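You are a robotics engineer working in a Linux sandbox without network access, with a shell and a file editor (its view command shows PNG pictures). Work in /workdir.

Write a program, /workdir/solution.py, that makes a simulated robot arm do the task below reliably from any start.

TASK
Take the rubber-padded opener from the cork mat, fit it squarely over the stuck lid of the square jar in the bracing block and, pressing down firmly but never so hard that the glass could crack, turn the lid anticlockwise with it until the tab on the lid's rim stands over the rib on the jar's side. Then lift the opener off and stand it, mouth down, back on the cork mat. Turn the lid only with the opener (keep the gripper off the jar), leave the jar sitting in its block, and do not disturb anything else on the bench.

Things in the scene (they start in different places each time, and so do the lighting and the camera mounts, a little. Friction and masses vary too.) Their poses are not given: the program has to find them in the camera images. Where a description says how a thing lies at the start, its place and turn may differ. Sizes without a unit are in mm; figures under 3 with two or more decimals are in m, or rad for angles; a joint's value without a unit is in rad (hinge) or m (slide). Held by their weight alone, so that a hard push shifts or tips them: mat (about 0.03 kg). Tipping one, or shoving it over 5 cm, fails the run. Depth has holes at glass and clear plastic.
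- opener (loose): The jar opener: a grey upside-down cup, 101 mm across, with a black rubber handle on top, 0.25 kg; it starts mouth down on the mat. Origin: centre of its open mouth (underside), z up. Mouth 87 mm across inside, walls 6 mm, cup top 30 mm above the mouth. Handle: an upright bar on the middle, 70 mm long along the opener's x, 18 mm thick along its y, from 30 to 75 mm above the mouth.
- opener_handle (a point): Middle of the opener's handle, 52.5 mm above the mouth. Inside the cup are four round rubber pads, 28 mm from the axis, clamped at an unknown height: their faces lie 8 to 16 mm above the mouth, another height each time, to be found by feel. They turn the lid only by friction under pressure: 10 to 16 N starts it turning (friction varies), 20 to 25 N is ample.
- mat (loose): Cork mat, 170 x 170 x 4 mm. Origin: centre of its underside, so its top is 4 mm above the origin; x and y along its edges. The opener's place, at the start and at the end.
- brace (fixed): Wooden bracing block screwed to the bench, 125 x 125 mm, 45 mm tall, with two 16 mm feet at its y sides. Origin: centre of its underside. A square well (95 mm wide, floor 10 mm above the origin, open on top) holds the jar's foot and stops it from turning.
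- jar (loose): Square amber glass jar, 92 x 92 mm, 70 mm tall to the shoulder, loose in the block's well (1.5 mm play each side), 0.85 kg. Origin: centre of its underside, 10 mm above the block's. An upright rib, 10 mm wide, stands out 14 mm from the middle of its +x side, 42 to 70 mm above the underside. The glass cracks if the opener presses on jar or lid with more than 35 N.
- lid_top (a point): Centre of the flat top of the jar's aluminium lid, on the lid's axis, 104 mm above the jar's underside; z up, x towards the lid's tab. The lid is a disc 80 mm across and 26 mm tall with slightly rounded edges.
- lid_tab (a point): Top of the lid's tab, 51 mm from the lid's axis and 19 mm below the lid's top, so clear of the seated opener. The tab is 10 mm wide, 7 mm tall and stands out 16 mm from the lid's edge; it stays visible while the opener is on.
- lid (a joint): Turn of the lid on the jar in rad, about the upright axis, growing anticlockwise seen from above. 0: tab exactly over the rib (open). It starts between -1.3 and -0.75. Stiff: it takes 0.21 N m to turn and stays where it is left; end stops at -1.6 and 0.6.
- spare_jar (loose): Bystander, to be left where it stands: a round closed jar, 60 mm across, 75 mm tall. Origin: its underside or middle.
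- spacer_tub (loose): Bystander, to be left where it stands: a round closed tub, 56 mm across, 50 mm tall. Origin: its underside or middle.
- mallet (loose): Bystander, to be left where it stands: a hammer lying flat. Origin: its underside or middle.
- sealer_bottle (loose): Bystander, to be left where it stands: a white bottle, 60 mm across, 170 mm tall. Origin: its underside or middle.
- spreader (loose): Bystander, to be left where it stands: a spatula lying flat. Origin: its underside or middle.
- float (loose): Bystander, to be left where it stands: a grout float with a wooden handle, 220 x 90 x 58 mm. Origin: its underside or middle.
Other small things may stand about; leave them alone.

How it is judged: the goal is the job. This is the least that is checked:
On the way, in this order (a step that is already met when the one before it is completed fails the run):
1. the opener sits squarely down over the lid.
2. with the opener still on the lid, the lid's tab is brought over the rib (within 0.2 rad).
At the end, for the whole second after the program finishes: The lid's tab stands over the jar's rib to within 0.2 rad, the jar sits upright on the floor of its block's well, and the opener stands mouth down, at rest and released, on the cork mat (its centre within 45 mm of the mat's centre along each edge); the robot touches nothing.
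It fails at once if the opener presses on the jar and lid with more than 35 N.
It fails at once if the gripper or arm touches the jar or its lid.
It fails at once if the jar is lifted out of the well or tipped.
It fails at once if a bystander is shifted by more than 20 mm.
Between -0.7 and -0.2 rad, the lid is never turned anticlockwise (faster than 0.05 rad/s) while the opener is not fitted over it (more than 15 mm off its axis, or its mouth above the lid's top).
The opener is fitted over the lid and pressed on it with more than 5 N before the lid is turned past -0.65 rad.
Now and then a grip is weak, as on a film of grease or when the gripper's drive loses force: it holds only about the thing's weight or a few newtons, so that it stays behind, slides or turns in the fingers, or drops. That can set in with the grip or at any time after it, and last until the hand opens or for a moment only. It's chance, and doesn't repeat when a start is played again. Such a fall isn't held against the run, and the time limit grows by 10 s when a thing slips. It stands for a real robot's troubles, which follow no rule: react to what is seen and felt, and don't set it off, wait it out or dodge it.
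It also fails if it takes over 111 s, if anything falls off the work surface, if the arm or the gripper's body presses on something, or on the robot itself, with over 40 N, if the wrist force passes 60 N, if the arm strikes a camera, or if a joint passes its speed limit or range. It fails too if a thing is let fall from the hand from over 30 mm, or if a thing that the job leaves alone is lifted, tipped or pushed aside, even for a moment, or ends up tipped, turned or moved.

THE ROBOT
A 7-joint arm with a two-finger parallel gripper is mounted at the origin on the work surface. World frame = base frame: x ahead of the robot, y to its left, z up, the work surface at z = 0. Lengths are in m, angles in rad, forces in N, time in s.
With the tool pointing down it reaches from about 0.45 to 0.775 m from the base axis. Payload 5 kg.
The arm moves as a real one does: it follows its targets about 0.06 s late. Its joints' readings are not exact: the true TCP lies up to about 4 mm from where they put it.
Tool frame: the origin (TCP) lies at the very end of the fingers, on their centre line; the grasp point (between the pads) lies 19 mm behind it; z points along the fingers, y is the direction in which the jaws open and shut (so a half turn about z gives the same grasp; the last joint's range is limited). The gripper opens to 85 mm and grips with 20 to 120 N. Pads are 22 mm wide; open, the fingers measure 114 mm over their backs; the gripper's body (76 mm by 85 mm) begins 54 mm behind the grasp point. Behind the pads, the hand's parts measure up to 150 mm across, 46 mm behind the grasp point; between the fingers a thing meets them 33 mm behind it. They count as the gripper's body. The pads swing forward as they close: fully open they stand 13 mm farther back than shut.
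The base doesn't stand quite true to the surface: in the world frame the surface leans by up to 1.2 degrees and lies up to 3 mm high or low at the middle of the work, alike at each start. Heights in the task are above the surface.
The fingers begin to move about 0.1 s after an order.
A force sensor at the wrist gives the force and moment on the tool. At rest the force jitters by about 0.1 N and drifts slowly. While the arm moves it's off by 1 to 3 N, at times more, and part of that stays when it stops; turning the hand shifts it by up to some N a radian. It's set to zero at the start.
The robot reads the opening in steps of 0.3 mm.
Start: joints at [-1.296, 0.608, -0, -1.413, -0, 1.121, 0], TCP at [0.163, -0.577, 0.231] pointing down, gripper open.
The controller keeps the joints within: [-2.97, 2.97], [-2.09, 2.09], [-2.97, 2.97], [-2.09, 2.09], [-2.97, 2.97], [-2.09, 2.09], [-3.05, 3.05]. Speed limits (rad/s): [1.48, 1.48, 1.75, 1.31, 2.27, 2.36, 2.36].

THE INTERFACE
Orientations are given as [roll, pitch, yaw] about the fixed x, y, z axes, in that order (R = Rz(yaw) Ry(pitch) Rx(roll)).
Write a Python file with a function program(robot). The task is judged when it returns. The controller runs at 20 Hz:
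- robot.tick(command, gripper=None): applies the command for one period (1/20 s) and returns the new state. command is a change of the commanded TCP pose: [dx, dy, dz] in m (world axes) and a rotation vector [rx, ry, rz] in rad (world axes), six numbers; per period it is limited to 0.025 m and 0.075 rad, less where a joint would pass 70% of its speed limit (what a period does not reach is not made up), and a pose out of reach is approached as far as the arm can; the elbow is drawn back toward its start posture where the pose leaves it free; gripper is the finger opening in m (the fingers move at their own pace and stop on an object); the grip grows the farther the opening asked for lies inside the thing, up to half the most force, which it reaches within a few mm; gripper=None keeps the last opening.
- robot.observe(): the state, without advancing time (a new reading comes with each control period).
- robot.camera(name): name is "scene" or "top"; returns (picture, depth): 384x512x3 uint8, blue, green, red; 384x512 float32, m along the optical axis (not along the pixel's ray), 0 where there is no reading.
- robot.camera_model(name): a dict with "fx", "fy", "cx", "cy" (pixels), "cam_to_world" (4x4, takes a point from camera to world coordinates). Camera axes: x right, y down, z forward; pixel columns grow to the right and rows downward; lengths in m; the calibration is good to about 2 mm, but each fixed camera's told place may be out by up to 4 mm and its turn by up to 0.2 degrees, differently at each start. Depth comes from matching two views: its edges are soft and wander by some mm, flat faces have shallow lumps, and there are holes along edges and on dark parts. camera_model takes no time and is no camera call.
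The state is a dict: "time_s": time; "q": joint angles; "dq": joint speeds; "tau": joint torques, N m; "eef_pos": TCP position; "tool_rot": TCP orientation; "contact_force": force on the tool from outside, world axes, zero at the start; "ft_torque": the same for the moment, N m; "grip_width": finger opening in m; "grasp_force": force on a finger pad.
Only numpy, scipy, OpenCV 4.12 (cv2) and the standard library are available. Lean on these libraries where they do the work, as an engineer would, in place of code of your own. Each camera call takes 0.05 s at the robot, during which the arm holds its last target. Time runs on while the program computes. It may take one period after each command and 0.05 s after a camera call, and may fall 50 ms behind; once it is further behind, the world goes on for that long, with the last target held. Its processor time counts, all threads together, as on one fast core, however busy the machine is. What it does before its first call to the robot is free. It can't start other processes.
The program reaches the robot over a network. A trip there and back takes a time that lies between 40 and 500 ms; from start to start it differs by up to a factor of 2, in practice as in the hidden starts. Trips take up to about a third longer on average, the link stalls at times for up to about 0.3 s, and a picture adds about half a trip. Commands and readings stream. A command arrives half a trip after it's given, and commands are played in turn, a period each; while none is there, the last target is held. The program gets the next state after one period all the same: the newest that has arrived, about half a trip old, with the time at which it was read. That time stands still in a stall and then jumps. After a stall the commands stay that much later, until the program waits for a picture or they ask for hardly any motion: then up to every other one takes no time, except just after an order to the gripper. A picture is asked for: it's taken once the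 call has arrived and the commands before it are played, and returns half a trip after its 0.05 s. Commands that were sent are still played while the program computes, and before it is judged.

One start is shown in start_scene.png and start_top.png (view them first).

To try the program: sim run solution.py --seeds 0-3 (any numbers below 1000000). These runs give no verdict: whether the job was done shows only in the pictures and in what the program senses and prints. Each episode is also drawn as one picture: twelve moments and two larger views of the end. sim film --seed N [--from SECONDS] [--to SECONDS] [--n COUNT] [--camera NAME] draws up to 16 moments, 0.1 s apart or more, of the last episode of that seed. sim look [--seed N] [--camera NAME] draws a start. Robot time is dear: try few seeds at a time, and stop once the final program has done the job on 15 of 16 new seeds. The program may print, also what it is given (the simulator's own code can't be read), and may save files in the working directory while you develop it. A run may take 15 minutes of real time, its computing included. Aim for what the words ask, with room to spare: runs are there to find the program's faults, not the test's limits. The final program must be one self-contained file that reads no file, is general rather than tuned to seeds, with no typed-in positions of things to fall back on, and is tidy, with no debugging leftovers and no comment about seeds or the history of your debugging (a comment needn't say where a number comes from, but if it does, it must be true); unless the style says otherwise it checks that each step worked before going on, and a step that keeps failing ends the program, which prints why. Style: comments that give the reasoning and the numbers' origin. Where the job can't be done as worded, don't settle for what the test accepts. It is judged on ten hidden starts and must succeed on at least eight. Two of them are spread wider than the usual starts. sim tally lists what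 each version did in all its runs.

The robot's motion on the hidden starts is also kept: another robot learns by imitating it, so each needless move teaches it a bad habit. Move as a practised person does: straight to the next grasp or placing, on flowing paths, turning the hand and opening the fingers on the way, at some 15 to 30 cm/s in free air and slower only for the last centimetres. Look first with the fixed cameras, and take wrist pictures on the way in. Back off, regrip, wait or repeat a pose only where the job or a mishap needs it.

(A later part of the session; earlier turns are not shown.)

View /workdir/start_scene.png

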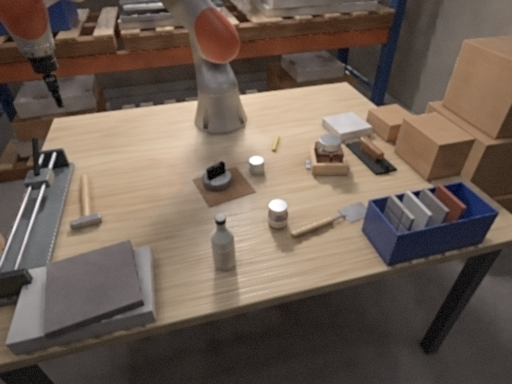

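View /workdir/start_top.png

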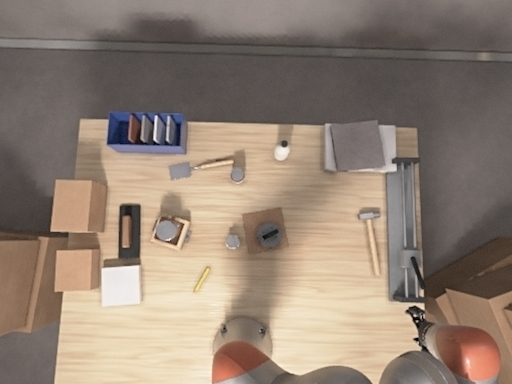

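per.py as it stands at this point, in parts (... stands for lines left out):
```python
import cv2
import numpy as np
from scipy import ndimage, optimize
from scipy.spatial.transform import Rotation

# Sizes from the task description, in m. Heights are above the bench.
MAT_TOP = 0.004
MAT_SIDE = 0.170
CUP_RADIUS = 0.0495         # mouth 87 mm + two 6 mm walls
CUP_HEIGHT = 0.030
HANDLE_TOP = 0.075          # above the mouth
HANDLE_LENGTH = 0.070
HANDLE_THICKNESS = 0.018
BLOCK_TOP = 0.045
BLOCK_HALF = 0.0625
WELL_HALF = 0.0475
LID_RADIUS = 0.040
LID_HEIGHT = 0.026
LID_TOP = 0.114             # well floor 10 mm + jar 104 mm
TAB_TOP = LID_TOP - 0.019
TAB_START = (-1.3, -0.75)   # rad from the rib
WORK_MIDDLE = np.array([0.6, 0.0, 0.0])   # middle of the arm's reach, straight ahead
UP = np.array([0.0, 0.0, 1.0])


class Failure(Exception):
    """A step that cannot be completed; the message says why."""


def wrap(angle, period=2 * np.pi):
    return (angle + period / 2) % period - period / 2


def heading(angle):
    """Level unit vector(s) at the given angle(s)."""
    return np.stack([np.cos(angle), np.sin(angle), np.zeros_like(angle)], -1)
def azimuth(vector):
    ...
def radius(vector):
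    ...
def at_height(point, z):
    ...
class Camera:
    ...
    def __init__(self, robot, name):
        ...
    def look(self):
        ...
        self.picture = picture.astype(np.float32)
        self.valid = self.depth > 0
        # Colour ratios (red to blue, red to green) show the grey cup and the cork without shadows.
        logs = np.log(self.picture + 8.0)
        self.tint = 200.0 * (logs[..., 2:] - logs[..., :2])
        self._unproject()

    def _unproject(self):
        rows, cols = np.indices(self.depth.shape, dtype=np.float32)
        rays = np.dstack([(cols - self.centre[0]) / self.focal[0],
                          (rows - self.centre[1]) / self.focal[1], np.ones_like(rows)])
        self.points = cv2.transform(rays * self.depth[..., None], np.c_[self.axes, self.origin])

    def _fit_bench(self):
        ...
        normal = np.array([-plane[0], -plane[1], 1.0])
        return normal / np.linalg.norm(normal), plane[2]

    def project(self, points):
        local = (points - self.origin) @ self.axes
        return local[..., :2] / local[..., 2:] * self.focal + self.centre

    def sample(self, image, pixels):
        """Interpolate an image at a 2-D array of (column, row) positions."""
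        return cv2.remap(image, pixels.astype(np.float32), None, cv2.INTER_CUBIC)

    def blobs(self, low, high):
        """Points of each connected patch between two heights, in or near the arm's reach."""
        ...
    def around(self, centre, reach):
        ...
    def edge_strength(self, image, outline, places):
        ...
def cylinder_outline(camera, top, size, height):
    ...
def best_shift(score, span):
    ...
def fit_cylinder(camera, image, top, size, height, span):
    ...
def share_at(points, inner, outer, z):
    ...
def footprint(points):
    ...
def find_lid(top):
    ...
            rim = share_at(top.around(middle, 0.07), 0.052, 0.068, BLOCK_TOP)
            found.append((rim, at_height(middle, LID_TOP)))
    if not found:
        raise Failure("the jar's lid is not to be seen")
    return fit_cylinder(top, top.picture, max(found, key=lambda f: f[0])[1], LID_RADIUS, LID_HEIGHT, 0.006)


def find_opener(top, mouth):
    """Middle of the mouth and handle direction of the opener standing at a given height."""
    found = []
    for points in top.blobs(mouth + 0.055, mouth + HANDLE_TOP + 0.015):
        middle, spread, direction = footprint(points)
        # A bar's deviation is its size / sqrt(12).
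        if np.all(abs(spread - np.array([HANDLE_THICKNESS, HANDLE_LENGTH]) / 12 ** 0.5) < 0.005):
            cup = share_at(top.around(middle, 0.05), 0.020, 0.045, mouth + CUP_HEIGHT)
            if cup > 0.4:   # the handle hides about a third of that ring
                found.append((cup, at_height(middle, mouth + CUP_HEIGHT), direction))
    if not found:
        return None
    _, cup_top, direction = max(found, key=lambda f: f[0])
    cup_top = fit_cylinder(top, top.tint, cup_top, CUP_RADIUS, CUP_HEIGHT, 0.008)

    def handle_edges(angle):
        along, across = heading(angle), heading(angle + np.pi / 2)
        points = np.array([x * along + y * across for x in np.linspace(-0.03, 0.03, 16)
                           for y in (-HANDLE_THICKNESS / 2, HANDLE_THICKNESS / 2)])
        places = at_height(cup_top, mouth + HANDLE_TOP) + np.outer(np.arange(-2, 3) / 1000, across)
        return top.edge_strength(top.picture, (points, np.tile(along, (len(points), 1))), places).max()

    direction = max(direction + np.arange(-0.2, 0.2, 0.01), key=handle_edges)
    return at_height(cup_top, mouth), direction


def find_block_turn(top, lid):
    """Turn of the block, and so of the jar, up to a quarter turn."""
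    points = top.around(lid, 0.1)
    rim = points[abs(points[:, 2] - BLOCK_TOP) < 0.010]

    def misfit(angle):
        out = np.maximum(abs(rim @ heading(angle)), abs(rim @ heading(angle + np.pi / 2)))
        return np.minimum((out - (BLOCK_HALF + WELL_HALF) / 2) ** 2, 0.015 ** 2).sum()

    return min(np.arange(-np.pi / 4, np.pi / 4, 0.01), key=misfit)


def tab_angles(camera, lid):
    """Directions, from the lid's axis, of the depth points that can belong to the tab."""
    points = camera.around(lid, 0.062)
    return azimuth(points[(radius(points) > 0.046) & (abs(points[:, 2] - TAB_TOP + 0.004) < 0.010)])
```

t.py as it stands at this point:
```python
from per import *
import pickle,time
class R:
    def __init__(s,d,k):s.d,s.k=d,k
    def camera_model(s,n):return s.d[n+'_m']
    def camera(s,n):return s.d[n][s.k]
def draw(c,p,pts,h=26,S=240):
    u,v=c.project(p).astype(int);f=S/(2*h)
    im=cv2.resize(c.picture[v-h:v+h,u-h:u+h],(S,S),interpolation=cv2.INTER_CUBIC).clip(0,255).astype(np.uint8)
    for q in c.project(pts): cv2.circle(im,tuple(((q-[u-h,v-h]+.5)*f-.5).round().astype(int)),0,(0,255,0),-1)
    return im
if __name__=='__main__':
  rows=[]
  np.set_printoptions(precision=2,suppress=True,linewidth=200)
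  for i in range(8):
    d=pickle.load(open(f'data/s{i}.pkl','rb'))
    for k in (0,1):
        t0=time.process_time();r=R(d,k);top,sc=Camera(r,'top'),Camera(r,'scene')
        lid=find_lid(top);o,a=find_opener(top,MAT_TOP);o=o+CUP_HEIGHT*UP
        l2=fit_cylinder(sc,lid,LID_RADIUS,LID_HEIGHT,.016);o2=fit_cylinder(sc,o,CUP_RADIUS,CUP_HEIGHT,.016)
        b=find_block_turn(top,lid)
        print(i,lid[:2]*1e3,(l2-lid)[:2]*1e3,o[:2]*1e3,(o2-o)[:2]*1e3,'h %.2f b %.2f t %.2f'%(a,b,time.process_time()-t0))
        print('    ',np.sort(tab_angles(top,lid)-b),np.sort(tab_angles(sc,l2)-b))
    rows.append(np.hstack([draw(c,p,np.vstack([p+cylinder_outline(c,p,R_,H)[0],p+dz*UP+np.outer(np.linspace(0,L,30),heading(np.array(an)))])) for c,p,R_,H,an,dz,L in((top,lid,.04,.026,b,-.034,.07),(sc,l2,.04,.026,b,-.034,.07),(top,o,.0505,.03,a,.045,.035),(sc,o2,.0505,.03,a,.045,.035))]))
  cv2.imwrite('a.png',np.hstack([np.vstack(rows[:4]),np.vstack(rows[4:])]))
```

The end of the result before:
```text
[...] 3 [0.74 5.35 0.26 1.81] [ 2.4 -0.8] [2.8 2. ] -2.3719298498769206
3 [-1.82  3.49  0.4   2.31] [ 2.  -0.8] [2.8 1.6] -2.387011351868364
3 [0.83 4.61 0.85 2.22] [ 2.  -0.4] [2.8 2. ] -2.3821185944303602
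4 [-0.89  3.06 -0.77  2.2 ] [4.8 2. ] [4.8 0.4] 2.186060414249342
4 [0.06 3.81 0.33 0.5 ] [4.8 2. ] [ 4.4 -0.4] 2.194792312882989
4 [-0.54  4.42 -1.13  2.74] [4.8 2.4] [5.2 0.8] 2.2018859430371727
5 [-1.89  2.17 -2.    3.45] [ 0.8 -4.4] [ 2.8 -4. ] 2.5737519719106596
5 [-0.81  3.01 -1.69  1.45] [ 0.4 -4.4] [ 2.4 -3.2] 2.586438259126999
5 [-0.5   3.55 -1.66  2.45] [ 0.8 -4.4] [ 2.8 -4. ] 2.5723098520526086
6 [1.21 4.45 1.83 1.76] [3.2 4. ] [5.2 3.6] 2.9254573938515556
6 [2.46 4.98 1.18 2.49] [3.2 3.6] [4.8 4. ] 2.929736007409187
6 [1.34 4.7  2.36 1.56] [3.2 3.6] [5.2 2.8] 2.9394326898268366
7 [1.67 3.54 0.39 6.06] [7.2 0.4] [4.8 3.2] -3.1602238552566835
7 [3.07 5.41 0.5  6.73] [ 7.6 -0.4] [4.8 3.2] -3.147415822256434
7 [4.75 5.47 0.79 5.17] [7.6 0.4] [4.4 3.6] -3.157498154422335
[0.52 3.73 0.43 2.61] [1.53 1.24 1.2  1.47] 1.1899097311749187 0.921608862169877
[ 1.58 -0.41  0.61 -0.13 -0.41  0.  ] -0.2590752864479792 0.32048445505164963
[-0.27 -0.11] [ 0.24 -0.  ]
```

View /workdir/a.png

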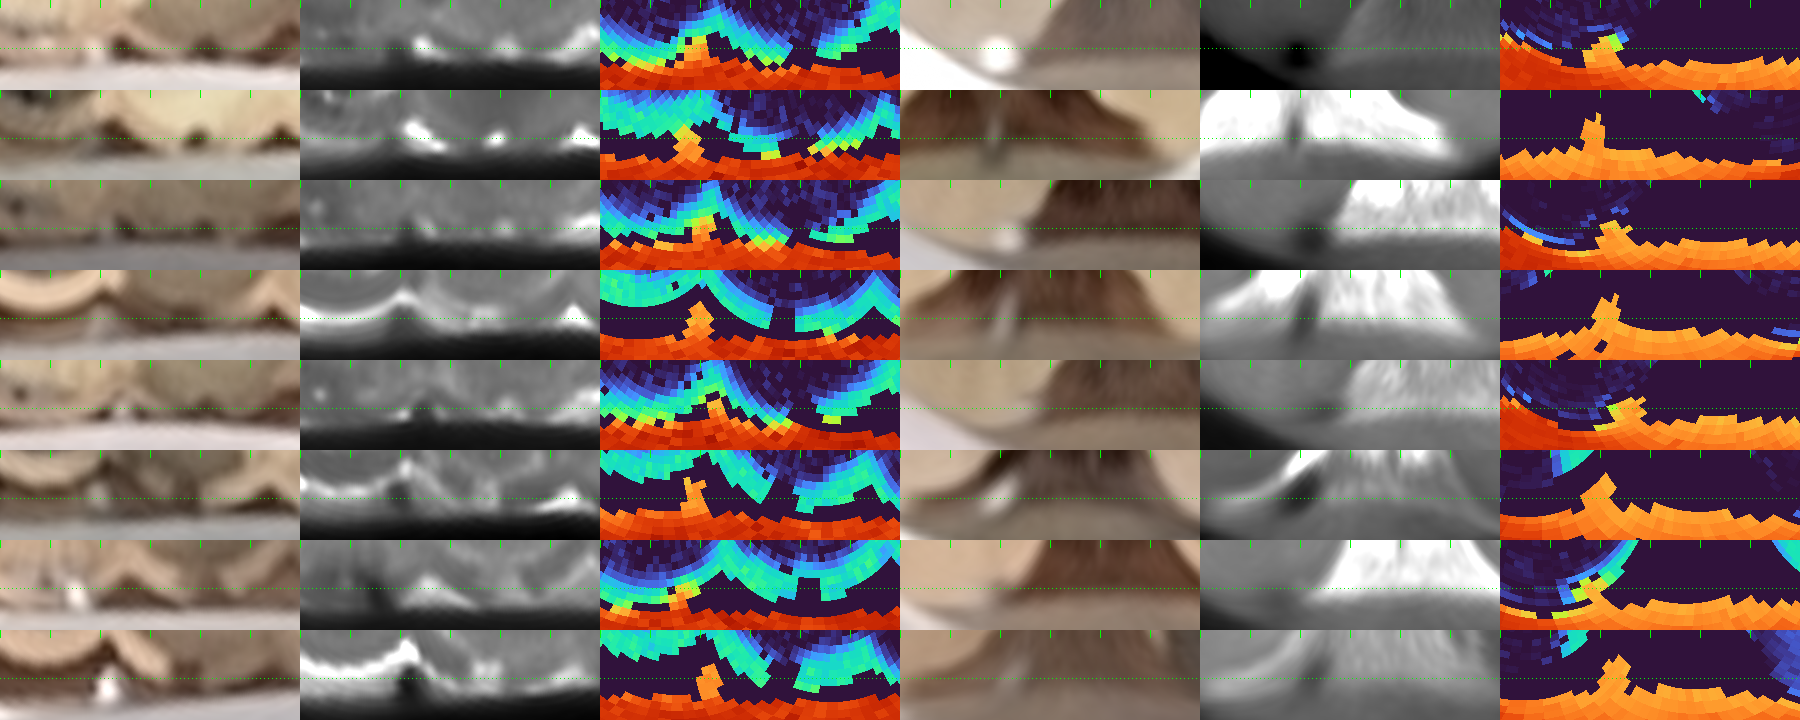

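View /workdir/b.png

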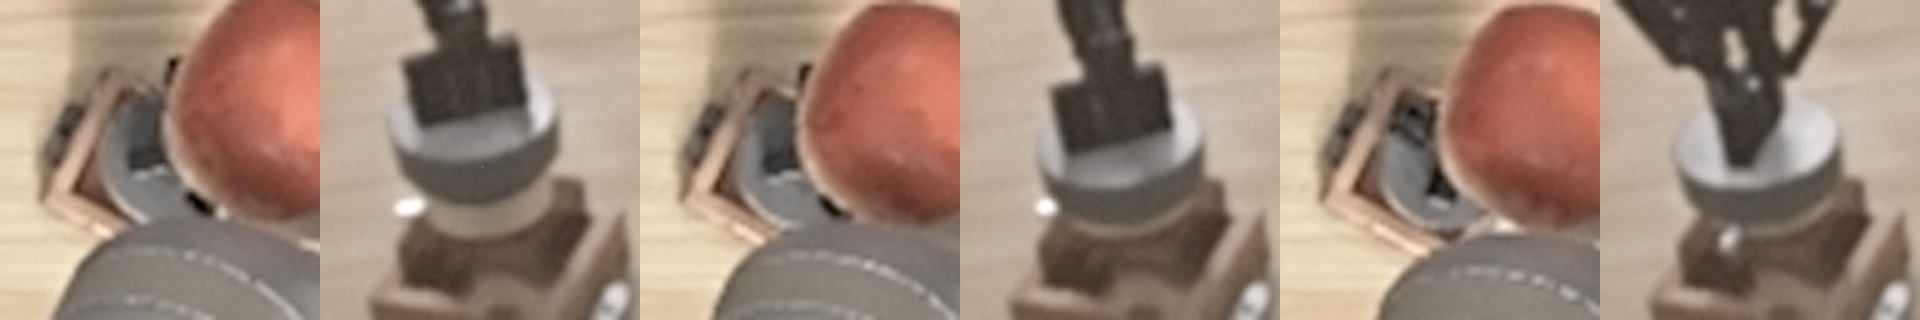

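```bash
cd /workdir; rm data/ex.pkl; python3 - <<'E'
s=open('per.py').read()
head='''"""Turn a stuck jar lid with the rubber-padded opener, then put the opener back.

1. Both fixed cameras find the lid, its tab, the block, the opener and the mat.
2. The opener is carried over the lid. The cup has only 3.5 mm of room each side,
   less than the errors of arm and cameras, so one picture measures the held cup
   against the lid: seen by the same camera, those errors cancel.
3. The pads are found by feel, and the lid is turned under force control.
4. Over the mat one picture checks the tab and the grip; the opener is set down.

A grip that slips is renewed, and an opener that is lost is looked for again.
"""
'''
s=head+s
a=s.index('def find_opener');b=s.index('def find_block_turn');c=s.index('def tab_angles')
s=s[:a]+'''def find_handle(camera):
    """Rough middle of the cup's top and handle direction, or None: a bar standing on a disc.

    Every height from the bench to the lid is tried, as the opener may have been dropped.
    """
    found = []
    bar = np.array([HANDLE_THICKNESS, HANDLE_LENGTH]) / 12 ** 0.5   # a bar's deviations
    for mouth in np.arange(MAT_TOP, LID_TOP + 0.005, 0.014):
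        for points in camera.blobs(mouth + HANDLE_TOP - 0.018, mouth + HANDLE_TOP + 0.015):
            middle, spread, direction = footprint(points)
            if np.all(abs(spread - bar) < 0.005):
                near, level = camera.around(middle, 0.045), mouth + CUP_HEIGHT
                # The disc must show on both sides of the bar; an edge of a box does not.
                side = near[abs(near[:, 2] - level) < 0.010] @ heading(direction + np.pi / 2)
                share = share_at(near, 0.020, 0.045, level)
                if share > 0.4 and min(np.sum(side > 0.015), np.sum(side < -0.015)) > 3:
                    found.append((share, at_height(middle, level), direction))
    # The grout float is a bar on a plate too, but its plate reaches out beyond the cup's rim.
    found = [f for f in found if share_at(camera.around(f[1], 0.08), 0.062, 0.08, f[1][2]) < 0.25]
    return max(found, key=lambda f: f[0])[1:] if found else None


def find_opener(camera):
    """The standing opener, or None if it is not to be seen."""
    rough = find_handle(camera)
    if rough is None:
        return None
    cup_top, direction = rough
    face = camera.around(cup_top, 0.040)
    face = face[(abs(face[:, 2] - cup_top[2]) < 0.015)
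                & (abs(face @ heading(direction + np.pi / 2)) > 0.020)]
    plane = np.linalg.lstsq(np.c_[face @ heading(direction), np.ones(len(face))], face[:, 2],
                            rcond=None)[0]
    cup_top = at_height(cup_top, max(plane[1], CUP_HEIGHT))
    # From above, the cup's own shadow adjoins it, so the shadow-free tint is used there.
    image = camera.tint if camera.name == "top" else camera.picture
    cup_top = fit_cylinder(camera, image, cup_top, CUP_RADIUS, CUP_HEIGHT, 0.012)

    def handle_edges(angle):
        along, across = heading(angle), heading(angle + np.pi / 2)
        points = np.array([x * along + y * across for x in np.linspace(-0.03, 0.03, 16)
                           for y in (-HANDLE_THICKNESS / 2, HANDLE_THICKNESS / 2)])
        outline = points + (HANDLE_TOP - CUP_HEIGHT) * UP, np.tile(along, (len(points), 1))
        places = cup_top + np.outer(np.linspace(-0.002, 0.002, 5), across)
        return camera.edge_strength(camera.picture, outline, places).max()

    direction = max(direction + np.arange(-0.2, 0.2, 0.01), key=handle_edges)
    return Opener(cup_top - CUP_HEIGHT * UP, direction, abs(plane[0]))


def range_excess(camera, top, size, height, inner):
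    """How much farther the depth puts a cylinder than `top` says; None if it is not there.

    The near half of its top face (outside radius `inner`) and its near wall count
    equally, both sampled well inside their soft edges. Measured scatter: about 1 mm.
    """
    facing = azimuth(camera.origin - top)
    face = [r * heading(facing + np.linspace(-1.6, 1.6, 24))
            for r in np.linspace(inner, size - 0.009, 5)]
    wall = [size * heading(facing + np.linspace(-0.9, 0.9, 24)) - drop * UP
            for drop in np.linspace(0.007, height - 0.008, 5)]
    medians = []
    for points in (top + face, top + wall):
        excess = (camera.sample(camera.depth, camera.project(points), cv2.INTER_NEAREST)
                  - (points - camera.origin) @ camera.axes[:, 2])
        on_it = abs(excess) < 0.02
        if on_it.mean() > 0.2:
            medians.append(np.median(excess[on_it]))
    return np.mean(medians) if medians else None


def find_held_opener(scene, expected, depth_bias):
    """Middle of the held opener's mouth, or None. It may have slid down the fingers."""
    near = scene.around(expected + CUP_HEIGHT * UP, 0.040)
    heights = near[radius(near) > 0.020, 2]
    level = max(expected[2] + CUP_HEIGHT + np.arange(-0.040, 0.012, 0.001),
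                key=lambda z: np.exp(-((heights - z) / 0.003) ** 2).sum())
    top = fit_cylinder(scene, scene.picture, at_height(expected, level),
                       CUP_RADIUS, CUP_HEIGHT, 0.016)
    # The outline fixes the line of sight; the depth says how far along it the cup is.
    excess = range_excess(scene, top, CUP_RADIUS, CUP_HEIGHT, inner=0.028)
    if excess is None:
        return None
    sight = top - scene.origin
    return top + sight * (excess - depth_bias) / (sight @ scene.axes[:, 2]) - CUP_HEIGHT * UP


def find_mat(top, opener):
    """Middle of the mat's top; if its outline is unclear, the spot the opener stands on."""
    cell, half = 0.002, 90
    grid = np.dstack([*np.mgrid[-half:half + 1, -half:half + 1][::-1] * cell,
                      np.zeros((2 * half + 1,) * 2)])
    spot = at_height(opener.mouth, MAT_TOP)
    tint, out = top.sample(top.tint, top.project(spot + grid)), radius(grid)
    cork = np.median(tint[(out > 0.058) & (out < 0.066)], axis=0)   # just outside the cup
    bench = np.median(tint[out > 0.16], axis=0)
    mask = np.linalg.norm(tint - cork, axis=2) < np.linalg.norm(tint - bench, axis=2)
    labels, _ = ndimage.label(cv2.morphologyEx(np.uint8(mask | (out < 0.056)), cv2.MORPH_OPEN,
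                                               np.ones((5, 5))))
    middle, sides, _ = cv2.minAreaRect(np.float32(grid[labels == labels[half, half], :2]))
    return spot + at_height(middle, 0) if np.allclose(sides, MAT_SIDE, atol=0.02) else spot


'''+s[b:c]+'''def find_tab(cameras, lid, candidates):
    """The candidate direction in which depth points stand out of the lid, or None."""
    votes = np.zeros(len(candidates))
    for camera in cameras:
        points = camera.around(lid, 0.062)
        points = points[abs(points[:, 2] - (TAB_TOP - 0.005)) < 0.011]
        if camera.name == "scene":      # behind the lid its soft depth edge mimics a tab
            points = points[points @ at_height(camera.origin - lid, 0) > 0]
        # A point counts fully from 9 mm outside the rim; the tab spans +-0.1 rad.
        weight = np.clip((radius(points) - LID_RADIUS - 0.004) / 0.005, 0, 1)
        votes += np.exp(-(wrap(candidates[:, None] - azimuth(points)) / 0.16) ** 2) @ weight
    return candidates[np.argmax(votes)] if votes.max() > 1.0 else None


# ---------------------------------------------------------------- moving

def ease(phase):
    """Smooth step from 0 to 1; its rate peaks at 1.5 and its acceleration at 6."""
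    phase = np.clip(phase, 0.0, 1.0)
    return phase * phase * (3 - 2 * phase)


def duration(distance):
    """Time an eased move takes within the speed and acceleration allowed."""
    return max(1.5 * distance / PEAK_SPEED, np.sqrt(6 * distance / PEAK_ACCELERATION), PERIOD)


def round_the_base(start, goal, part):
    """Ground track from start to goal. A straight line could cut inside the arm's reach."""
    reach = radius(start) + part * (radius(goal) - radius(start))
    return reach * heading(azimuth(start) + part * (azimuth(goal) - azimuth(start)))


class Arm:
    """The arm in the bench frame, with the tool always square to the bench."""

    def __init__(self, robot, cameras):
        self.robot = robot
        self.lean = Rotation.align_vectors([sum(c.normal for c in cameras)], [UP])[0]
        self.anchor = WORK_MIDDLE + np.mean([c.level for c in cameras]) * UP
        self.state = robot.observe()
        self.resync()
        self.yaw = self.state["tool_rot"][2]
        self.attitude = Rotation.from_euler("xyz", self.state["tool_rot"])

    def _read(self, state):
        self.fresh = state["time_s"] > self.state["time_s"]     # false while the link stalls
        self.state = state
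        to_bench = self.lean.inv().apply
        self.position = to_bench(state["eef_pos"] - self.anchor) + WORK_MIDDLE
        self.wrench = np.r_[to_bench(state["contact_force"]), to_bench(state["ft_torque"])]

    def resync(self):
        """With the arm at rest, take its place as the target that further steps start from."""
        self._read(self.robot.observe())
        self.target = self.position

    def step(self, target=None, yaw=None, opening=None):
        """One control period towards a TCP target and yaw; what is not given is held."""
        target = self.target if target is None else target
        self.yaw = self.yaw if yaw is None else yaw
        attitude = self.lean * Rotation.from_euler("xyz", [np.pi, 0.0, self.yaw])
        command = np.r_[self.lean.apply(target - self.target),
                        (attitude * self.attitude.inv()).as_rotvec()]
        self.target, self.attitude = target, attitude
        self._read(self.robot.tick(command, opening))

    def move(self, goal, yaw=None, cruise=0.0, opening=None, loaded=False):
        """One flowing move: up to the cruising height, round the base, and down.

        The three parts overlap, but the lowest part of rise and fall stays upright,
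        so that the cup clears the lid and the fingers clear the handle.
        """
        start, start_yaw = self.target, self.yaw
        turn = 0.0 if yaw is None else yaw - start_yaw
        cruise = max(cruise, start[2], goal[2])
        swing, stretch = azimuth(goal) - azimuth(start), radius(goal) - radius(start)
        length = np.hypot(swing * (radius(start) + stretch / 2), stretch)
        rise, fall = duration(cruise - start[2]), duration(cruise - goal[2])
        across = max(duration(length), 1.5 * max(abs(turn), abs(turn - swing)) / PEAK_TURN_RATE)
        across_from = 0.55 * rise
        fall_from = max(across_from + across - 0.65 * fall, rise)
        for t in np.arange(PERIOD, fall_from + fall + PERIOD, PERIOD):
            part = ease((t - across_from) / across)
            z = (start[2] + (cruise - start[2]) * ease(t / rise)
                 + (goal[2] - cruise) * ease((t - fall_from) / fall))
            stride = at_height(round_the_base(start, goal, part), z) - self.target
            self.step(self.target + stride, start_yaw + part * turn, opening)
            if loaded and self.state["grip_width"] < HANDLE_THICKNESS / 2:
                for share in (0.8, 0.6, 0.4, 0.2):      # brake without a jolt
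                    self.step(self.target + share * stride)
                raise Mishap("the opener slipped out of the fingers")

    def grip_is_firm(self):
        """The pads lie flat on the handle with at least half the usual 60 N."""
        return (abs(self.state["grip_width"] - HANDLE_THICKNESS) < 0.003
                and self.state["grasp_force"] > 30.0)

    def release(self):
        for _ in range(FINGER_PATIENCE):
            self.step(opening=OPEN)
            if self.state["grip_width"] > HANDLE_THICKNESS + 0.010:
                return
        raise Failure("the fingers do not open")

    def grip(self):
        """Close on the handle; a grip that feels weak is taken once more."""
        for _ in range(2):
            for _ in range(FINGER_PATIENCE):
                self.step(opening=0.0)
                if self.grip_is_firm():
                    return
            self.release()
        raise Mishap("no firm grip on the handle")

    def feel_down(self, lowest, centring=False):
        """Lower the opener until it bears on something; returns the wrench it had hanging free.

        The target never leads the reported place by more than LEAD, which bounds
        the force whatever the link's delay or stalls.
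        """
        hanging, sidesteps = [self.hanging_wrench], []
        for _ in range(FEEL_PATIENCE):
            free = np.median(hanging, axis=0)
            load = self.wrench - free
            if self.position[2] - self.target[2] < 2 * LEAD:    # the fast approach has ended
                if load[2] > TOUCH_FORCE:
                    return free
                if len(hanging) < 9:
                    hanging.append(self.wrench)
                elif centring and not sidesteps and radius(side_force(load)) > GRAZE_FORCE:
                    # The wall grazes the lid, so nearly all 3.5 mm of room lie on one side.
                    sidesteps = [0.0003 * heading(azimuth(side_force(load)))] * 9
            elif load[2] > 3 * TOUCH_FORCE:     # more than the sensor's error in motion
                return free
            if self.position[2] < lowest:
                break
            z = np.clip(self.position[2] - LEAD, self.target[2] - FEEL_STEP, self.target[2])
            self.step(at_height(self.target + (sidesteps.pop() if sidesteps else 0), z))
        raise Mishap("the opener met nothing on its way down")


def side_force(load):
    """Level force at the opener's mouth, read from the moment, which is far less noisy."""
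    return np.array([-load[4], load[3], 0.0]) / SENSOR_TO_MOUTH


# ---------------------------------------------------------------- the job

class Job:
    def __init__(self, robot):
        self.cameras = self.top, self.scene = Camera(robot, "top"), Camera(robot, "scene")
        self.survey()
        self.arm = Arm(robot, self.cameras)
        self.seat_grip = None       # TCP place for gripping the opener while it sits on the lid

    def survey(self):
        """Find everything in the first pair of pictures."""
        from_above = find_lid(self.top)
        from_aside = fit_cylinder(self.scene, self.scene.picture, from_above,
                                  LID_RADIUS, LID_HEIGHT, 0.016)
        # The mounts' errors are alike in size, so the cameras are made to meet halfway.
        self.lid = (from_above + from_aside) / 2
        self.top.shift(self.lid - from_above)
        self.scene.shift(self.lid - from_aside)
        self.depth_bias = range_excess(self.scene, self.lid, LID_RADIUS, LID_HEIGHT, inner=0.005)
        if self.depth_bias is None:
            raise Failure("the two cameras disagree about the lid")

        # The rib is on one of four sides. The tab's range at the start (widened
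        # by 0.1 rad) is narrower than a quarter turn, so the tab tells which.
        sides = find_block_turn(self.top, self.lid) + np.arange(4) * np.pi / 2
        starts = np.arange(TAB_START[0] - 0.1, TAB_START[1] + 0.1, 0.01)
        for _ in range(3):
            tab = find_tab(self.cameras, self.lid, np.add.outer(sides, starts).ravel())
            opener = find_opener(self.top) or find_opener(self.scene)
            if tab is not None and opener:
                break
            for camera in self.cameras:
                camera.look()
        else:
            raise Failure(f"the {'tab' if opener else 'opener'} is not to be seen")
        self.rib = min(sides, key=lambda side: abs(wrap(tab - side - np.mean(TAB_START))))
        self.lid_angle = np.clip(wrap(tab - self.rib), *TAB_START)
        self.opener = Opener(at_height(opener.mouth, MAT_TOP), opener.direction, 0.0)
        self.mat = find_mat(self.top, opener)

        # Things taller than the jar. The tallest is 170 mm; above 0.2 m is the arm itself.
        points = np.vstack([camera.points[camera.valid] for camera in self.cameras])
        self.tall = points[(points[:, 2] > LID_TOP) & (points[:, 2] < 0.2)]

    def cruise_height(self, goal):
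        """TCP height at which a held opener clears the jar and all else on the way."""
        track = [round_the_base(self.arm.target, goal, p)[:2] for p in np.linspace(0, 1, 40)]
        beside = spatial.cKDTree(track).query(self.tall[:, :2])[0] < CUP_RADIUS + 0.04
        heights = np.sort(self.tall[beside, 2])[:-5]    # the highest few may be stray points
        return heights.max(initial=LID_TOP) + HOVER + GRIP_HEIGHT

    def pick_up(self):
        arm, mouth = self.arm, self.opener.mouth
        goal = mouth + GRIP_HEIGHT * UP
        if self.seat_grip is not None and np.linalg.norm(goal - self.seat_grip) < 0.012:
            goal = self.seat_grip       # on the lid it cannot give way to an off-centre grip
        # Of the two equal grasps, the one nearer the middle of the last joint's range.
        yaw = azimuth(goal) + wrap(self.opener.direction - azimuth(goal), np.pi)
        far = radius(goal - arm.target) > 0.05
        arm.move(goal, yaw, self.cruise_height(goal) if far else goal[2] + 0.05, opening=OPEN)
        arm.grip()

    def carry_over(self, place, wrist_range):
        """Bring the opener above a place and look; returns the TCP that puts its mouth there."""
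        arm = self.arm
        goal = place + (HOVER + GRIP_HEIGHT) * UP
        # The cup is round, so the wrist is only turned if it is outside the range asked for.
        yaw = azimuth(goal) + np.clip(arm.yaw - azimuth(arm.target), *wrist_range)
        arm.move(goal, yaw, self.cruise_height(goal), loaded=True)
        arm.step()      # the arm is 0.06 s late
        self.scene.look()
        arm.resync()
        mouth = find_held_opener(self.scene, arm.target - GRIP_HEIGHT * UP, self.depth_bias)
        if mouth is not None:
            return arm.target + place - mouth
        if arm.state["grip_width"] < HANDLE_THICKNESS / 2:
            raise Mishap("the opener slipped out of the fingers")
        return place + (GRIP_HEIGHT + 0.005) * UP   # hidden: start higher and rely on feel

    def fit_over_lid(self):
        """Lower the cup over the lid until the pads bear; returns the free-hanging wrench."""
        arm = self.arm
        level = self.carry_over(self.lid, (-1.8, 0.9))      # leaves the wrist room to turn
        slid = level[2] - LID_TOP - GRIP_HEIGHT
        for _ in range(6):
            arm.move(level + FEEL_FROM * UP, loaded=True)
            free = arm.feel_down(level[2] - 0.021, centring=True)   # pads: 16 mm deep at most
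            # The pads lie at least 8 mm deep; the rim lands within 2 mm of level.
            if level[2] - arm.position[2] > 0.005:
                self.seat_grip = arm.position - slid * UP
                if abs(slid) > 0.008:       # more than arm and camera errors account for
                    self.regrip_on_lid()
                return free
            # The rim is on the lid. The moment about the mouth shows on which
            # side, and the cup has to go that way by about its 3.5 mm of room.
            loads = []
            for _ in range(6):
                arm.step()
                loads.append(arm.wrench - free)
            load = np.mean(loads, axis=0)
            print("The opener's rim landed on the lid; moving over.")
            level = level + 0.0035 * heading(azimuth(side_force(load) - load[:3]))
        raise Failure("the opener does not go over the lid")

    def regrip_on_lid(self):
        print("The grip has slipped; taking it again.")
        self.arm.release()
        self.arm.move(at_height(self.arm.target, self.seat_grip[2]))
        self.arm.grip()

    def press_and_turn(self, free):
        """Turn the lid until its angle is 0; returns False if the grip gives way first.

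        The hand's turn only counts as the lid's while the lid's drag is felt.
        """
        arm = self.arm
        sense, rate, pressing = -np.sign(self.lid_angle), 0.0, False
        seat_height, seen_yaw = arm.position[2], arm.state["tool_rot"][2]
        for _ in range(FEEL_PATIENCE):
            load = arm.wrench - free
            if -sense * load[5] > 0.7 * LID_DRAG:
                self.lid_angle += wrap(arm.state["tool_rot"][2] - seen_yaw)
            seen_yaw = arm.state["tool_rot"][2]
            # The pads give about 0.4 mm; sinking much more means the handle is sliding.
            if not arm.grip_is_firm() or seat_height - arm.position[2] > 0.002:
                return False
            # What is left once the commands still under way have been played.
            left = -sense * (self.lid_angle + wrap(arm.yaw - seen_yaw))
            left = min(left, WRIST_LIMIT - sense * (arm.yaw - azimuth(arm.target)))
            if left < 0.005:
                return True
            pressing = load[2] > (TURNING_FORCE - 3.0 if pressing else TURNING_FORCE)
            wanted = min(TURN_RATE, np.sqrt(2 * TURN_ACCELERATION * left)) if pressing else 0.0
            rate = min(wanted, rate + TURN_ACCELERATION * PERIOD)
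            # Hold the pressure, and yield sideways so that the turn is about the lid's axis.
            give = PRESS_GAIN * (load[2] - PRESS_FORCE) * UP + SIDE_GAIN * side_force(load)
            arm.step(arm.target + give * arm.fresh, arm.yaw + sense * min(rate * PERIOD, left))
        raise Failure("the lid does not turn")

    def open_lid(self):
        free = self.fit_over_lid()
        for _ in range(4):
            if self.press_and_turn(free):
                self.seat_grip = at_height(self.arm.position, self.seat_grip[2])
                return
            self.regrip_on_lid()
        raise Failure("the grip keeps slipping on the handle")

    def read_tab(self):
        """Update the lid's angle from the latest scene picture; if in doubt, look from above."""
        candidates = self.rib + np.arange(*LID_STOPS, 0.01)
        tab = find_tab([self.scene], self.lid, candidates)
        if tab is None or abs(tab - self.rib) > TAB_TOLERANCE:
            self.top.look()
            tab = find_tab(self.cameras, self.lid, candidates)
        if tab is None:
            print("The tab is hidden; going by the turn that was felt.")
        else:
            self.lid_angle = tab - self.rib

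    def lid_is_open(self):
        return abs(self.lid_angle) <= TAB_TOLERANCE

    def set_down(self, level):
        """Stand the opener on the mat and draw the fingers up clear of the handle."""
        self.arm.move(level + FEEL_FROM * UP, loaded=True)
        self.arm.feel_down(level[2] - 0.015)
        self.let_go()

    def let_go(self):
        """Open the hand, rise above the handle and see where the opener stands."""
        arm = self.arm
        arm.release()
        arm.move(at_height(arm.target, min(arm.target[2] + 0.07, CLEAR_HEIGHT)))
        self.scene.look()
        self.opener = find_opener(self.scene)
        if not self.opener:
            # The arm hides what is under it from the top camera, so it swings aside.
            aside = azimuth(arm.target) - np.copysign(0.7, azimuth(arm.target))
            arm.move(at_height(radius(WORK_MIDDLE) * heading(aside), CLEAR_HEIGHT), aside)
            self.top.look()
            self.opener = find_opener(self.top)
        if not self.opener:
            raise Failure("the opener is nowhere to be seen standing mouth down")

    def attempt(self):
        """Do what is left of the job, from wherever the opener stands."""
        self.pick_up()
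        # An opener picked up askew is first stood on the mat, which squares it.
        square = self.opener.tilt < 0.2
        for _ in range(3):
            if square and not self.lid_is_open():
                self.open_lid()
            level = self.carry_over(self.mat, (-WRIST_LIMIT, WRIST_LIMIT))
            self.read_tab()
            if self.lid_is_open() or not square:
                break
            print(f"The tab is {self.lid_angle:+.2f} rad off the rib.")
        self.set_down(level)
        # Within 40 mm of the middle the cup is on the mat, however the mat is turned.
        return self.lid_is_open() and radius(self.opener.mouth - self.mat) < 0.040

    def run(self):
        for _ in range(4):
            try:
                if self.attempt():
                    print(f"Done: tab {self.lid_angle:+.2f} rad from the rib, opener on the mat.")
                    return
            except Mishap as mishap:
                print(f"Mishap: {mishap}; looking for it again.")
                self.let_go()
        raise Failure("the job is not done after four attempts")


def program(robot):
    try:
        Job(robot).run()
    except Failure as failure:
        print(f"Stopped: {failure}.")
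'''
s=s.replace("import cv2\nimport numpy","from collections import namedtuple\n\nimport cv2\nimport numpy").replace("ndimage, optimize","ndimage, spatial")
s=s.replace('''WORK_MIDDLE =''','''LID_STOPS = (-1.6, 0.6)     # rad from the rib
LID_DRAG = 0.21             # N m
TURNING_FORCE = 16.0        # N; starts the lid turning at the lowest friction
WORK_MIDDLE =''',1)
s=s.replace('''

class Failure(Exception):
    """A step that cannot be completed; the message says why."""
''','''
# Free motion.
PERIOD = 0.05
PEAK_SPEED = 0.33           # m/s, which is 0.22 m/s on average
PEAK_ACCELERATION = 0.9     # m/s^2
PEAK_TURN_RATE = 1.2        # rad/s; the controller allows 1.5
WRIST_LIMIT = 2.8           # rad; the last joint ends at 3.05
OPEN = 0.050                # leaves 16 mm each side of the handle
GRIP_HEIGHT = 0.038         # TCP above the mouth: fingertips 8 mm clear of the cup
HOVER = 0.040               # more than the 37 mm the handle can slide and still be held
CLEAR_HEIGHT = 0.23         # TCP well above the bottle and a seated opener's handle
FINGER_PATIENCE = 26        # periods; covers the fingers' travel, a slow link and a stall
FEEL_PATIENCE = 400         # periods

# Contact. Pressing on the lid, the arm was measured to be about 25 N/mm stiff
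# downwards and 6 N/mm sideways, so a millimetre too far would crack the glass.
FEEL_FROM = 0.003           # about 3 times the scatter of the measured height
FEEL_STEP = 0.0002          # per period
LEAD = 0.0007               # worth about 18 N
TOUCH_FORCE = 3.0           # N; just over the opener's weight, far over the sensor's jitter
GRAZE_FORCE = 0.7           # N; half of what was measured to slide the jar in its well
PRESS_FORCE = 22.0          # N; "20 to 25 N is ample", and 13 N short of cracking
PRESS_GAIN = 2.5e-6         # m/N; both gains take out about 6 % of the error per period,
SIDE_GAIN = 1.0e-5          # which is stable even with half a second of delay
SENSOR_TO_MOUTH = 0.26      # measured ratio of moment to side force
TAB_TOLERANCE = 0.12        # rad; the task's 0.2 less the error of reading the tab

# Middle of the mouth, direction of the handle, and slope of the cup along the handle.
Opener = namedtuple("Opener", "mouth direction tilt")


class Failure(Exception):
    """A step that cannot be completed; the message says why."""


class Mishap(Exception):
    """The opener is not in the hand as it should be, and has to be picked up again."""
''')
s=s.replace('''    def sample(self, image, pixels):''','''    def sample(self, image, pixels, method=cv2.INTER_CUBIC):''').replace("None, cv2.INTER_CUBIC)","None, method)")
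s=s.replace('''    def _unproject(self):''','''    def shift(self, offset):
        self.origin = self.origin + offset
        self._unproject()

    def _unproject(self):''')
s=s.replace('''        self.target = self.position

''','''        self.target, self.resting_wrench = self.position, self.wrench

''').replace("self.hanging_wrench","self.resting_wrench").replace("take its place as the target that further steps start from.","take its place as the target and note the wrench.")
open('solution.py','w').write(s)
E
sed -i 's/from per import/from solution import/' t.py
cat > t4.py <<'E'
from t import *
np.set_printoptions(precision=1,suppress=True,linewidth=200)
R.observe=lambda s:s.d['st']
for i in range(8):
    d=pickle.load(open(f'data/s{i}.pkl','rb'))
    for k in (0,1,2):
        t0=time.process_time();j=Job(R(d,k));t0=time.process_time()-t0
        a,b=find_opener(j.top),find_opener(j.scene)
        print(i,'t%.2f rib %.2f lid %.2f'%(t0,j.rib,j.lid_angle),'mat',(j.mat-j.opener.mouth)*1e3,'z %.1f tilt %.2f'%(a.mouth[2]*1e3,a.tilt),b and ((b.mouth-a.mouth)*1e3,'%.2f %.2f'%(wrap(b.direction-a.direction,np.pi),b.tilt)),end=' ')
        j.arm.target=j.mat;print('%.3f'%j.cruise_height(j.lid))
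E
python3 t4.py
```

```text
0 t0.12 rib -0.50 lid -0.97 mat [ 15.  -10.1   0. ] z 5.1 tilt 0.01 (array([ 1.2, -1.6, -1.1]), '0.03 0.02') 0.198
0 t0.12 rib -0.50 lid -1.00 mat [15.5 -8.6  0. ] z 5.3 tilt 0.04 (array([ 0.2, -1.3, -2.3]), '0.03 0.07') 0.199
0 t0.11 rib -0.47 lid -1.02 mat [ 15.6 -11.    0. ] z 4.9 tilt 0.02 (array([ 0.7, -1.6, -1.4]), '0.02 0.05') 0.198
1 t0.11 rib 0.45 lid -1.12 mat [-2.  10.1  0. ] z 4.2 tilt 0.03 (array([-1.2,  0.9, -0.7]), '0.01 0.04') 0.198
1 t0.12 rib 0.44 lid -1.10 mat [-1.8 12.1  0. ] z 4.9 tilt 0.01 (array([-2.1, -0.5, -1.9]), '0.04 0.05') 0.197
1 t0.10 rib 0.43 lid -1.08 mat [0. 0. 0.] z 4.2 tilt 0.05 (array([-1.5,  0.3, -1.1]), '0.03 0.04') 0.199
2 t0.10 rib -0.42 lid -0.95 mat [ -2.3 -18.8   0. ] z 5.0 tilt 0.02 (array([ 3.5,  0.8, -1.2]), '0.04 0.06') 0.197
2 t0.10 rib -0.40 lid -0.97 mat [ -2.5 -19.6   0. ] z 4.6 tilt 0.04 (array([ 3.2,  1.3, -1.4]), '0.06 0.07') 0.197
2 t0.10 rib -0.42 lid -0.95 mat [ -2.5 -19.    0. ] z 5.5 tilt 0.04 (array([ 3.1,  0.9, -1.7]), '0.05 0.04') 0.197
3 t0.11 rib 0.08 lid -1.00 mat [ -9.4 -22.3   0. ] z 4.7 tilt 0.03 (array([ 0.1,  2.4, -1.1]), '-0.02 0.02') 0.198
3 t0.11 rib 0.08 lid -0.98 mat [ -9.3 -22.2   0. ] z 3.9 tilt 0.03 (array([ 0.4,  2.5, -0.4]), '0.07 0.03') 0.197
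3 t0.11 rib 0.09 lid -0.99 mat [ -9.6 -21.8   0. ] z 3.6 tilt 0.03 (array([-0.6,  2.1, -0.6]), '0.00 0.02') 0.198
4 t0.10 rib -0.43 lid -0.81 mat [29.5 15.3  0. ] z 3.4 tilt 0.01 (array([ 1.3, -1.7,  1.8]), '-0.02 0.01') 0.198
4 t0.11 rib -0.44 lid -0.82 mat [30.  14.2  0. ] z 2.6 tilt 0.00 (array([-0.7, -2.3,  1.6]), '-0.06 0.00') 0.197
4 t0.11 rib -0.43 lid -0.82 mat [30.  15.2  0. ] z 3.9 tilt 0.04 (array([ 2. , -2.5,  1.2]), '-0.03 0.01') 0.199
5 t0.11 rib -0.22 lid -1.05 mat [0. 0. 0.] z 3.4 tilt 0.00 (array([3.9, 0.8, 2.4]), '-0.04 0.02') 0.198
5 t0.10 rib -0.24 lid -1.04 mat [0. 0. 0.] z 1.8 tilt 0.01 (array([3.1, 1.1, 3.1]), '-0.01 0.01') 0.197
5 t0.11 rib -0.23 lid -1.06 mat [0. 0. 0.] z 2.8 tilt 0.03 (array([4.6, 1.1, 3.4]), '-0.03 0.06') 0.197
6 t0.11 rib -0.14 lid -1.23 mat [0. 0. 0.] z 5.3 tilt 0.00 (array([ 0.2,  0.2, -2.7]), '0.00 0.01') 0.198
6 t0.11 rib -0.14 lid -1.28 mat [0. 0. 0.] z 4.5 tilt 0.03 (array([ 1.8,  1. , -0.9]), '0.00 0.07') 0.198
6 t0.10 rib -0.13 lid -1.25 mat [0. 0. 0.] z 5.7 tilt 0.02 (array([ 1.3,  0.4, -2.7]), '0.00 0.02') 0.198
7 t0.10 rib -0.28 lid -0.91 mat [0. 0. 0.] z 2.9 tilt 0.01 (array([-2.9,  3. ,  0.8]), '0.05 0.02') 0.198
7 t0.10 rib -0.28 lid -0.91 mat [0. 0. 0.] z 2.7 tilt 0.01 (array([-2.7,  3.8,  1. ]), '0.08 0.03') 0.198
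7 t0.11 rib -0.28 lid -0.91 mat [0. 0. 0.] z 5.1 tilt 0.03 (array([-4.5,  3.2, -2.1]), '0.08 0.10') 0.198
```

```bash
cd /workdir; python3 - <<'E'
s=open('solution.py').read()
a=s.index("    cork = np.median");b=s.index("    labels, _ = ndimage.label(cv2.morph")
s=s[:a]+'''    redness = tint[..., 1] - 0.4 * tint[..., 0]     # cork is reddish, the bench yellowish
    cork = np.median(redness[(out > 0.058) & (out < 0.066)])    # just outside the cup
    bench = np.median(redness[out > 0.16])
    mask = abs(redness - cork) < abs(redness - bench)
'''+s[b:]
s=s.replace("GRIP_HEIGHT = 0.038         # TCP above the mouth: fingertips 8 mm","GRIP_HEIGHT = 0.040         # TCP above the mouth: fingertips 10 mm").replace("the 37 mm the","the 35 mm the")
open('solution.py','w').write(s)
E
python3 t4.py | cut -c1-60
cat > dbg.py <<'E'

import pickle
np.set_printoptions(precision=1,suppress=True,linewidth=200)
LOG=[];PICS=[];TAG=['']
_step=Arm.step
def step(s,*a,**k):
    _step(s,*a,**k);t=s.state;LOG.append((TAG[-1],t['time_s'],*s.target,s.yaw,*s.position,t['tool_rot'][2],*s.wrench,t['grip_width'],t['grasp_force']))
Arm.step=step
def tr(cls,n):
    f=getattr(cls,n)
    def g(s,*a,**k):
        arm=getattr(s,'arm',s);i=len(LOG);TAG.append(n);p0=arm.target.copy();y0=arm.yaw;r=None
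        try:
            r=f(s,*a,**k);return r
        finally:
            TAG.pop();L=np.array([l[1:] for l in LOG[min(i,len(LOG)-1):]]);x=''
            if n=='carry_over' and r is not None:x=(r-a[0]-GRIP_HEIGHT*UP)*1e3
            if n=='feel_down':x=((arm.target-p0)*1e3,'side %.1f'%(np.hypot(L[:,12],L[:,13]).max()/.26))
            if n=='press_and_turn':x=(r,(arm.target-p0)*1e3,'turn %.2f side %.1f r %.2f'%(arm.yaw-y0,np.hypot(L[:,9],L[:,10]).max(),radius(p0)))
            if n=='read_tab':x='%.2f'%s.lid_angle
            if n=='let_go' and s.opener:x=(s.opener.mouth-s.mat)*1e3
            print('%.1f %s Fz<%.1f gf>%.0f'%(arm.state['time_s'],n,L[:,11].max(),L[:,16].min()),x)
    setattr(cls,n,g)
for n in('pick_up','carry_over','press_and_turn','read_tab','let_go'):tr(Job,n)
tr(Arm,'feel_down')
class Rec:
    def __init__(s,r):s.r=r
    def __getattr__(s,n):return getattr(s.r,n)
    def camera(s,n):
        x=s.r.camera(n);PICS.append((n,x));return x
_program=program
def program(robot):
    key=str(robot.camera_model('top')['cam_to_world'][0][3])[-6:];print(key)
    try:_program(Rec(robot))
    finally:pickle.dump((LOG,PICS,{n:robot.camera_model(n) for n in('top','scene')}),open(f'/workdir/data/r{key}.pkl','wb'))
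E
cat solution.py dbg.py > traced.py; sim run traced.py --seeds 5-7
```

```text
0 t0.20 rib -0.50 lid -0.97 mat [14.7 -8.1  0. ] z 5.1 tilt 
0 t0.12 rib -0.50 lid -1.00 mat [14.8 -9.   0. ] z 5.3 tilt 
0 t0.11 rib -0.47 lid -1.02 mat [ 14.1 -10.2   0. ] z 4.9 ti
1 t0.11 rib 0.45 lid -1.12 mat [-1.3 14.5  0. ] z 4.2 tilt 0
1 t0.10 rib 0.44 lid -1.10 mat [-1.7 14.3  0. ] z 4.9 tilt 0
1 t0.10 rib 0.43 lid -1.08 mat [-1.3 14.   0. ] z 4.2 tilt 0
2 t0.11 rib -0.42 lid -0.95 mat [ -0.8 -19.3   0. ] z 5.0 ti
2 t0.10 rib -0.40 lid -0.97 mat [ -1.3 -20.    0. ] z 4.6 ti
2 t0.10 rib -0.42 lid -0.95 mat [ -0.2 -19.2   0. ] z 5.5 ti
3 t0.11 rib 0.08 lid -1.00 mat [ -9.4 -22.2   0. ] z 4.7 til
3 t0.11 rib 0.08 lid -0.98 mat [ -9.2 -22.6   0. ] z 3.9 til
3 t0.11 rib 0.09 lid -0.99 mat [ -8.9 -22.2   0. ] z 3.6 til
4 t0.11 rib -0.43 lid -0.81 mat [29.5 14.8  0. ] z 3.4 tilt 
4 t0.11 rib -0.44 lid -0.82 mat [29.2 15.2  0. ] z 2.6 tilt 
4 t0.11 rib -0.43 lid -0.82 mat [29.8 15.   0. ] z 3.9 tilt 
5 t0.11 rib -0.22 lid -1.05 mat [ -2.  -21.7   0. ] z 3.4 ti
5 t0.11 rib -0.24 lid -1.04 mat [ -0.9 -20.    0. ] z 1.8 ti
5 t0.11 rib -0.23 lid -1.06 mat [ -0.7 -20.2   0. ] z 2.8 ti
6 t0.11 rib -0.14 lid -1.23 mat [ -3.7 -12.3   0. ] z 5.3 ti
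6 t0.12 rib -0.14 lid -1.28 mat [ -2.3 -13.2   0. ] z 4.5 ti
6 t0.11 rib -0.13 lid -1.25 mat [ -3.8 -11.2   0. ] z 5.7 ti
7 t0.11 rib -0.28 lid -0.91 mat [0. 0. 0.] z 2.9 tilt 0.01 (
7 t0.11 rib -0.28 lid -0.91 mat [0. 0. 0.] z 2.7 tilt 0.01 (
7 t0.11 rib -0.28 lid -0.91 mat [0. 0. 0.] z 5.1 tilt 0.03 (
seed 5: stopped at 15.28 s: the program stopped with an error, or used up its computing time (15.28 s, 0.07 s of it while the program computed)
  peaks (forces smoothed over 0.04 s; joint_speed as a share of its limit): {'wrist_N': 5.95, 'joint_speed': 0.33}
  printed:
    Traceback (most recent call last):
      File "/workdir/traced.py", line 763, in program
        try:_program(Rec(robot))
            ~~~~~~~~^^^^^^^^^^^^
      File "/workdir/traced.py", line 727, in program
        Job(robot).run()
        ~~~~~~~~~~~~~~^^
      File "/workdir/traced.py", line 716, in run
        if self.attempt():
           ~~~~~~~~~~~~^^
      File "/workdir/traced.py", line 703, in attempt
        self.open_lid()
        ~~~~~~~~~~~~~^^
      File "/workdir/traced.py", line 653, in open_lid
        if self.press_and_turn(free):
           ~~~~~~~~~~~~~~~~~~~^^^^^^
      File "/workdir/traced.py", line 743, in g
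        r=f(s,*a,**k);return r
      File "/workdir/traced.py", line 644, in press_and_turn
        rate = min(wanted, rate + TURN_ACCELERATION * PERIOD)
                                  ^^^^^^^^^^^^^^^^^
    NameError: name 'TURN_ACCELERATION' is not defined. Did you mean: 'PEAK_ACCELERATION'?
    048054
    3.9 pick_up Fz<2.8 gf>0 
    7.5 carry_over Fz<5.1 gf>45 [ 2.2 -0.3  0.9]
    15.2 feel_down Fz<1.2 gf>45 (array([ -2.1,   1.7, -17.7]), 'side 0.8')
    15.2 press_and_turn Fz<1.2 gf>46 (None, array([0., 0., 0.]), 'turn 0.00 side 1.4 r 0.57')
seed 6: stopped at 19.57 s: the program stopped with an error, or used up its computing time (19.57 s, 0.08 s of it while the program computed)
  peaks (forces smoothed over 0.04 s; joint_speed as a share of its limit): {'wrist_N': 6.57, 'joint_speed': 0.34}
  printed:
    Traceback (most recent call last):
      File "/workdir/traced.py", line 763, in program
        try:_program(Rec(robot))
            ~~~~~~~~^^^^^^^^^^^^
      File "/workdir/traced.py", line 727, in program
        Job(robot).run()
        ~~~~~~~~~~~~~~^^
      File "/workdir/traced.py", line 716, in run
        if self.attempt():
           ~~~~~~~~~~~~^^
      File "/workdir/traced.py", line 703, in attempt
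        self.open_lid()
        ~~~~~~~~~~~~~^^
      File "/workdir/traced.py", line 653, in open_lid
        if self.press_and_turn(free):
           ~~~~~~~~~~~~~~~~~~~^^^^^^
      File "/workdir/traced.py", line 743, in g
        r=f(s,*a,**k);return r
      File "/workdir/traced.py", line 644, in press_and_turn
        rate = min(wanted, rate + TURN_ACCELERATION * PERIOD)
                                  ^^^^^^^^^^^^^^^^^
    NameError: name 'TURN_ACCELERATION' is not defined. Did you mean: 'PEAK_ACCELERATION'?
    042654
    6.8 pick_up Fz<5.4 gf>0 
    10.4 carry_over Fz<5.3 gf>58 [ 0.5  4.1 -2.3]
    19.5 feel_down Fz<1.7 gf>58 (array([  0. ,   0. , -16.7]), 'side 0.7')
    19.5 press_and_turn Fz<1.7 gf>59 (None, array([0., 0., 0.]), 'turn 0.00 side 0.8 r 0.47')
seed 7: stopped at 18.00 s: the program stopped with an error, or used up its computing time (18.0 s, 0.07 s of it while the program computed)
  peaks (forces smoothed over 0.04 s; joint_speed as a share of its limit): {'wrist_N': 8.06, 'joint_speed': 0.36}
  printed:
    Traceback (most recent call last):
      File "/workdir/traced.py", line 763, in program
        try:_program(Rec(robot))
            ~~~~~~~~^^^^^^^^^^^^
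      File "/workdir/traced.py", line 727, in program
        Job(robot).run()
        ~~~~~~~~~~~~~~^^
      File "/workdir/traced.py", line 716, in run
        if self.attempt():
           ~~~~~~~~~~~~^^
      File "/workdir/traced.py", line 703, in attempt
        self.open_lid()
        ~~~~~~~~~~~~~^^
      File "/workdir/traced.py", line 653, in open_lid
        if self.press_and_turn(free):
           ~~~~~~~~~~~~~~~~~~~^^^^^^
      File "/workdir/traced.py", line 743, in g
        r=f(s,*a,**k);return r
      File "/workdir/traced.py", line 644, in press_and_turn
        rate = min(wanted, rate + TURN_ACCELERATION * PERIOD)
                                  ^^^^^^^^^^^^^^^^^
    NameError: name 'TURN_ACCELERATION' is not defined. Did you mean: 'PEAK_ACCELERATION'?
    582979
    3.9 pick_up Fz<12.5 gf>0 
    7.7 carry_over Fz<7.6 gf>56 [-0.9  5.8  0.5]
    17.9 feel_down Fz<1.5 gf>56 (array([  0. ,   0. , -16.5]), 'side 0.6')
    17.9 press_and_turn Fz<1.5 gf>57 (None, array([0., 0., 0.]), 'turn 0.00 side 0.9 r 0.63')
seed 5 drawn, picture: /workdir/pics/film_12_5.png
seed 6 drawn, picture: /workdir/pics/film_12_6.png
seed 7 drawn, picture: /workdir/pics/film_12_7.png
3 run
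```

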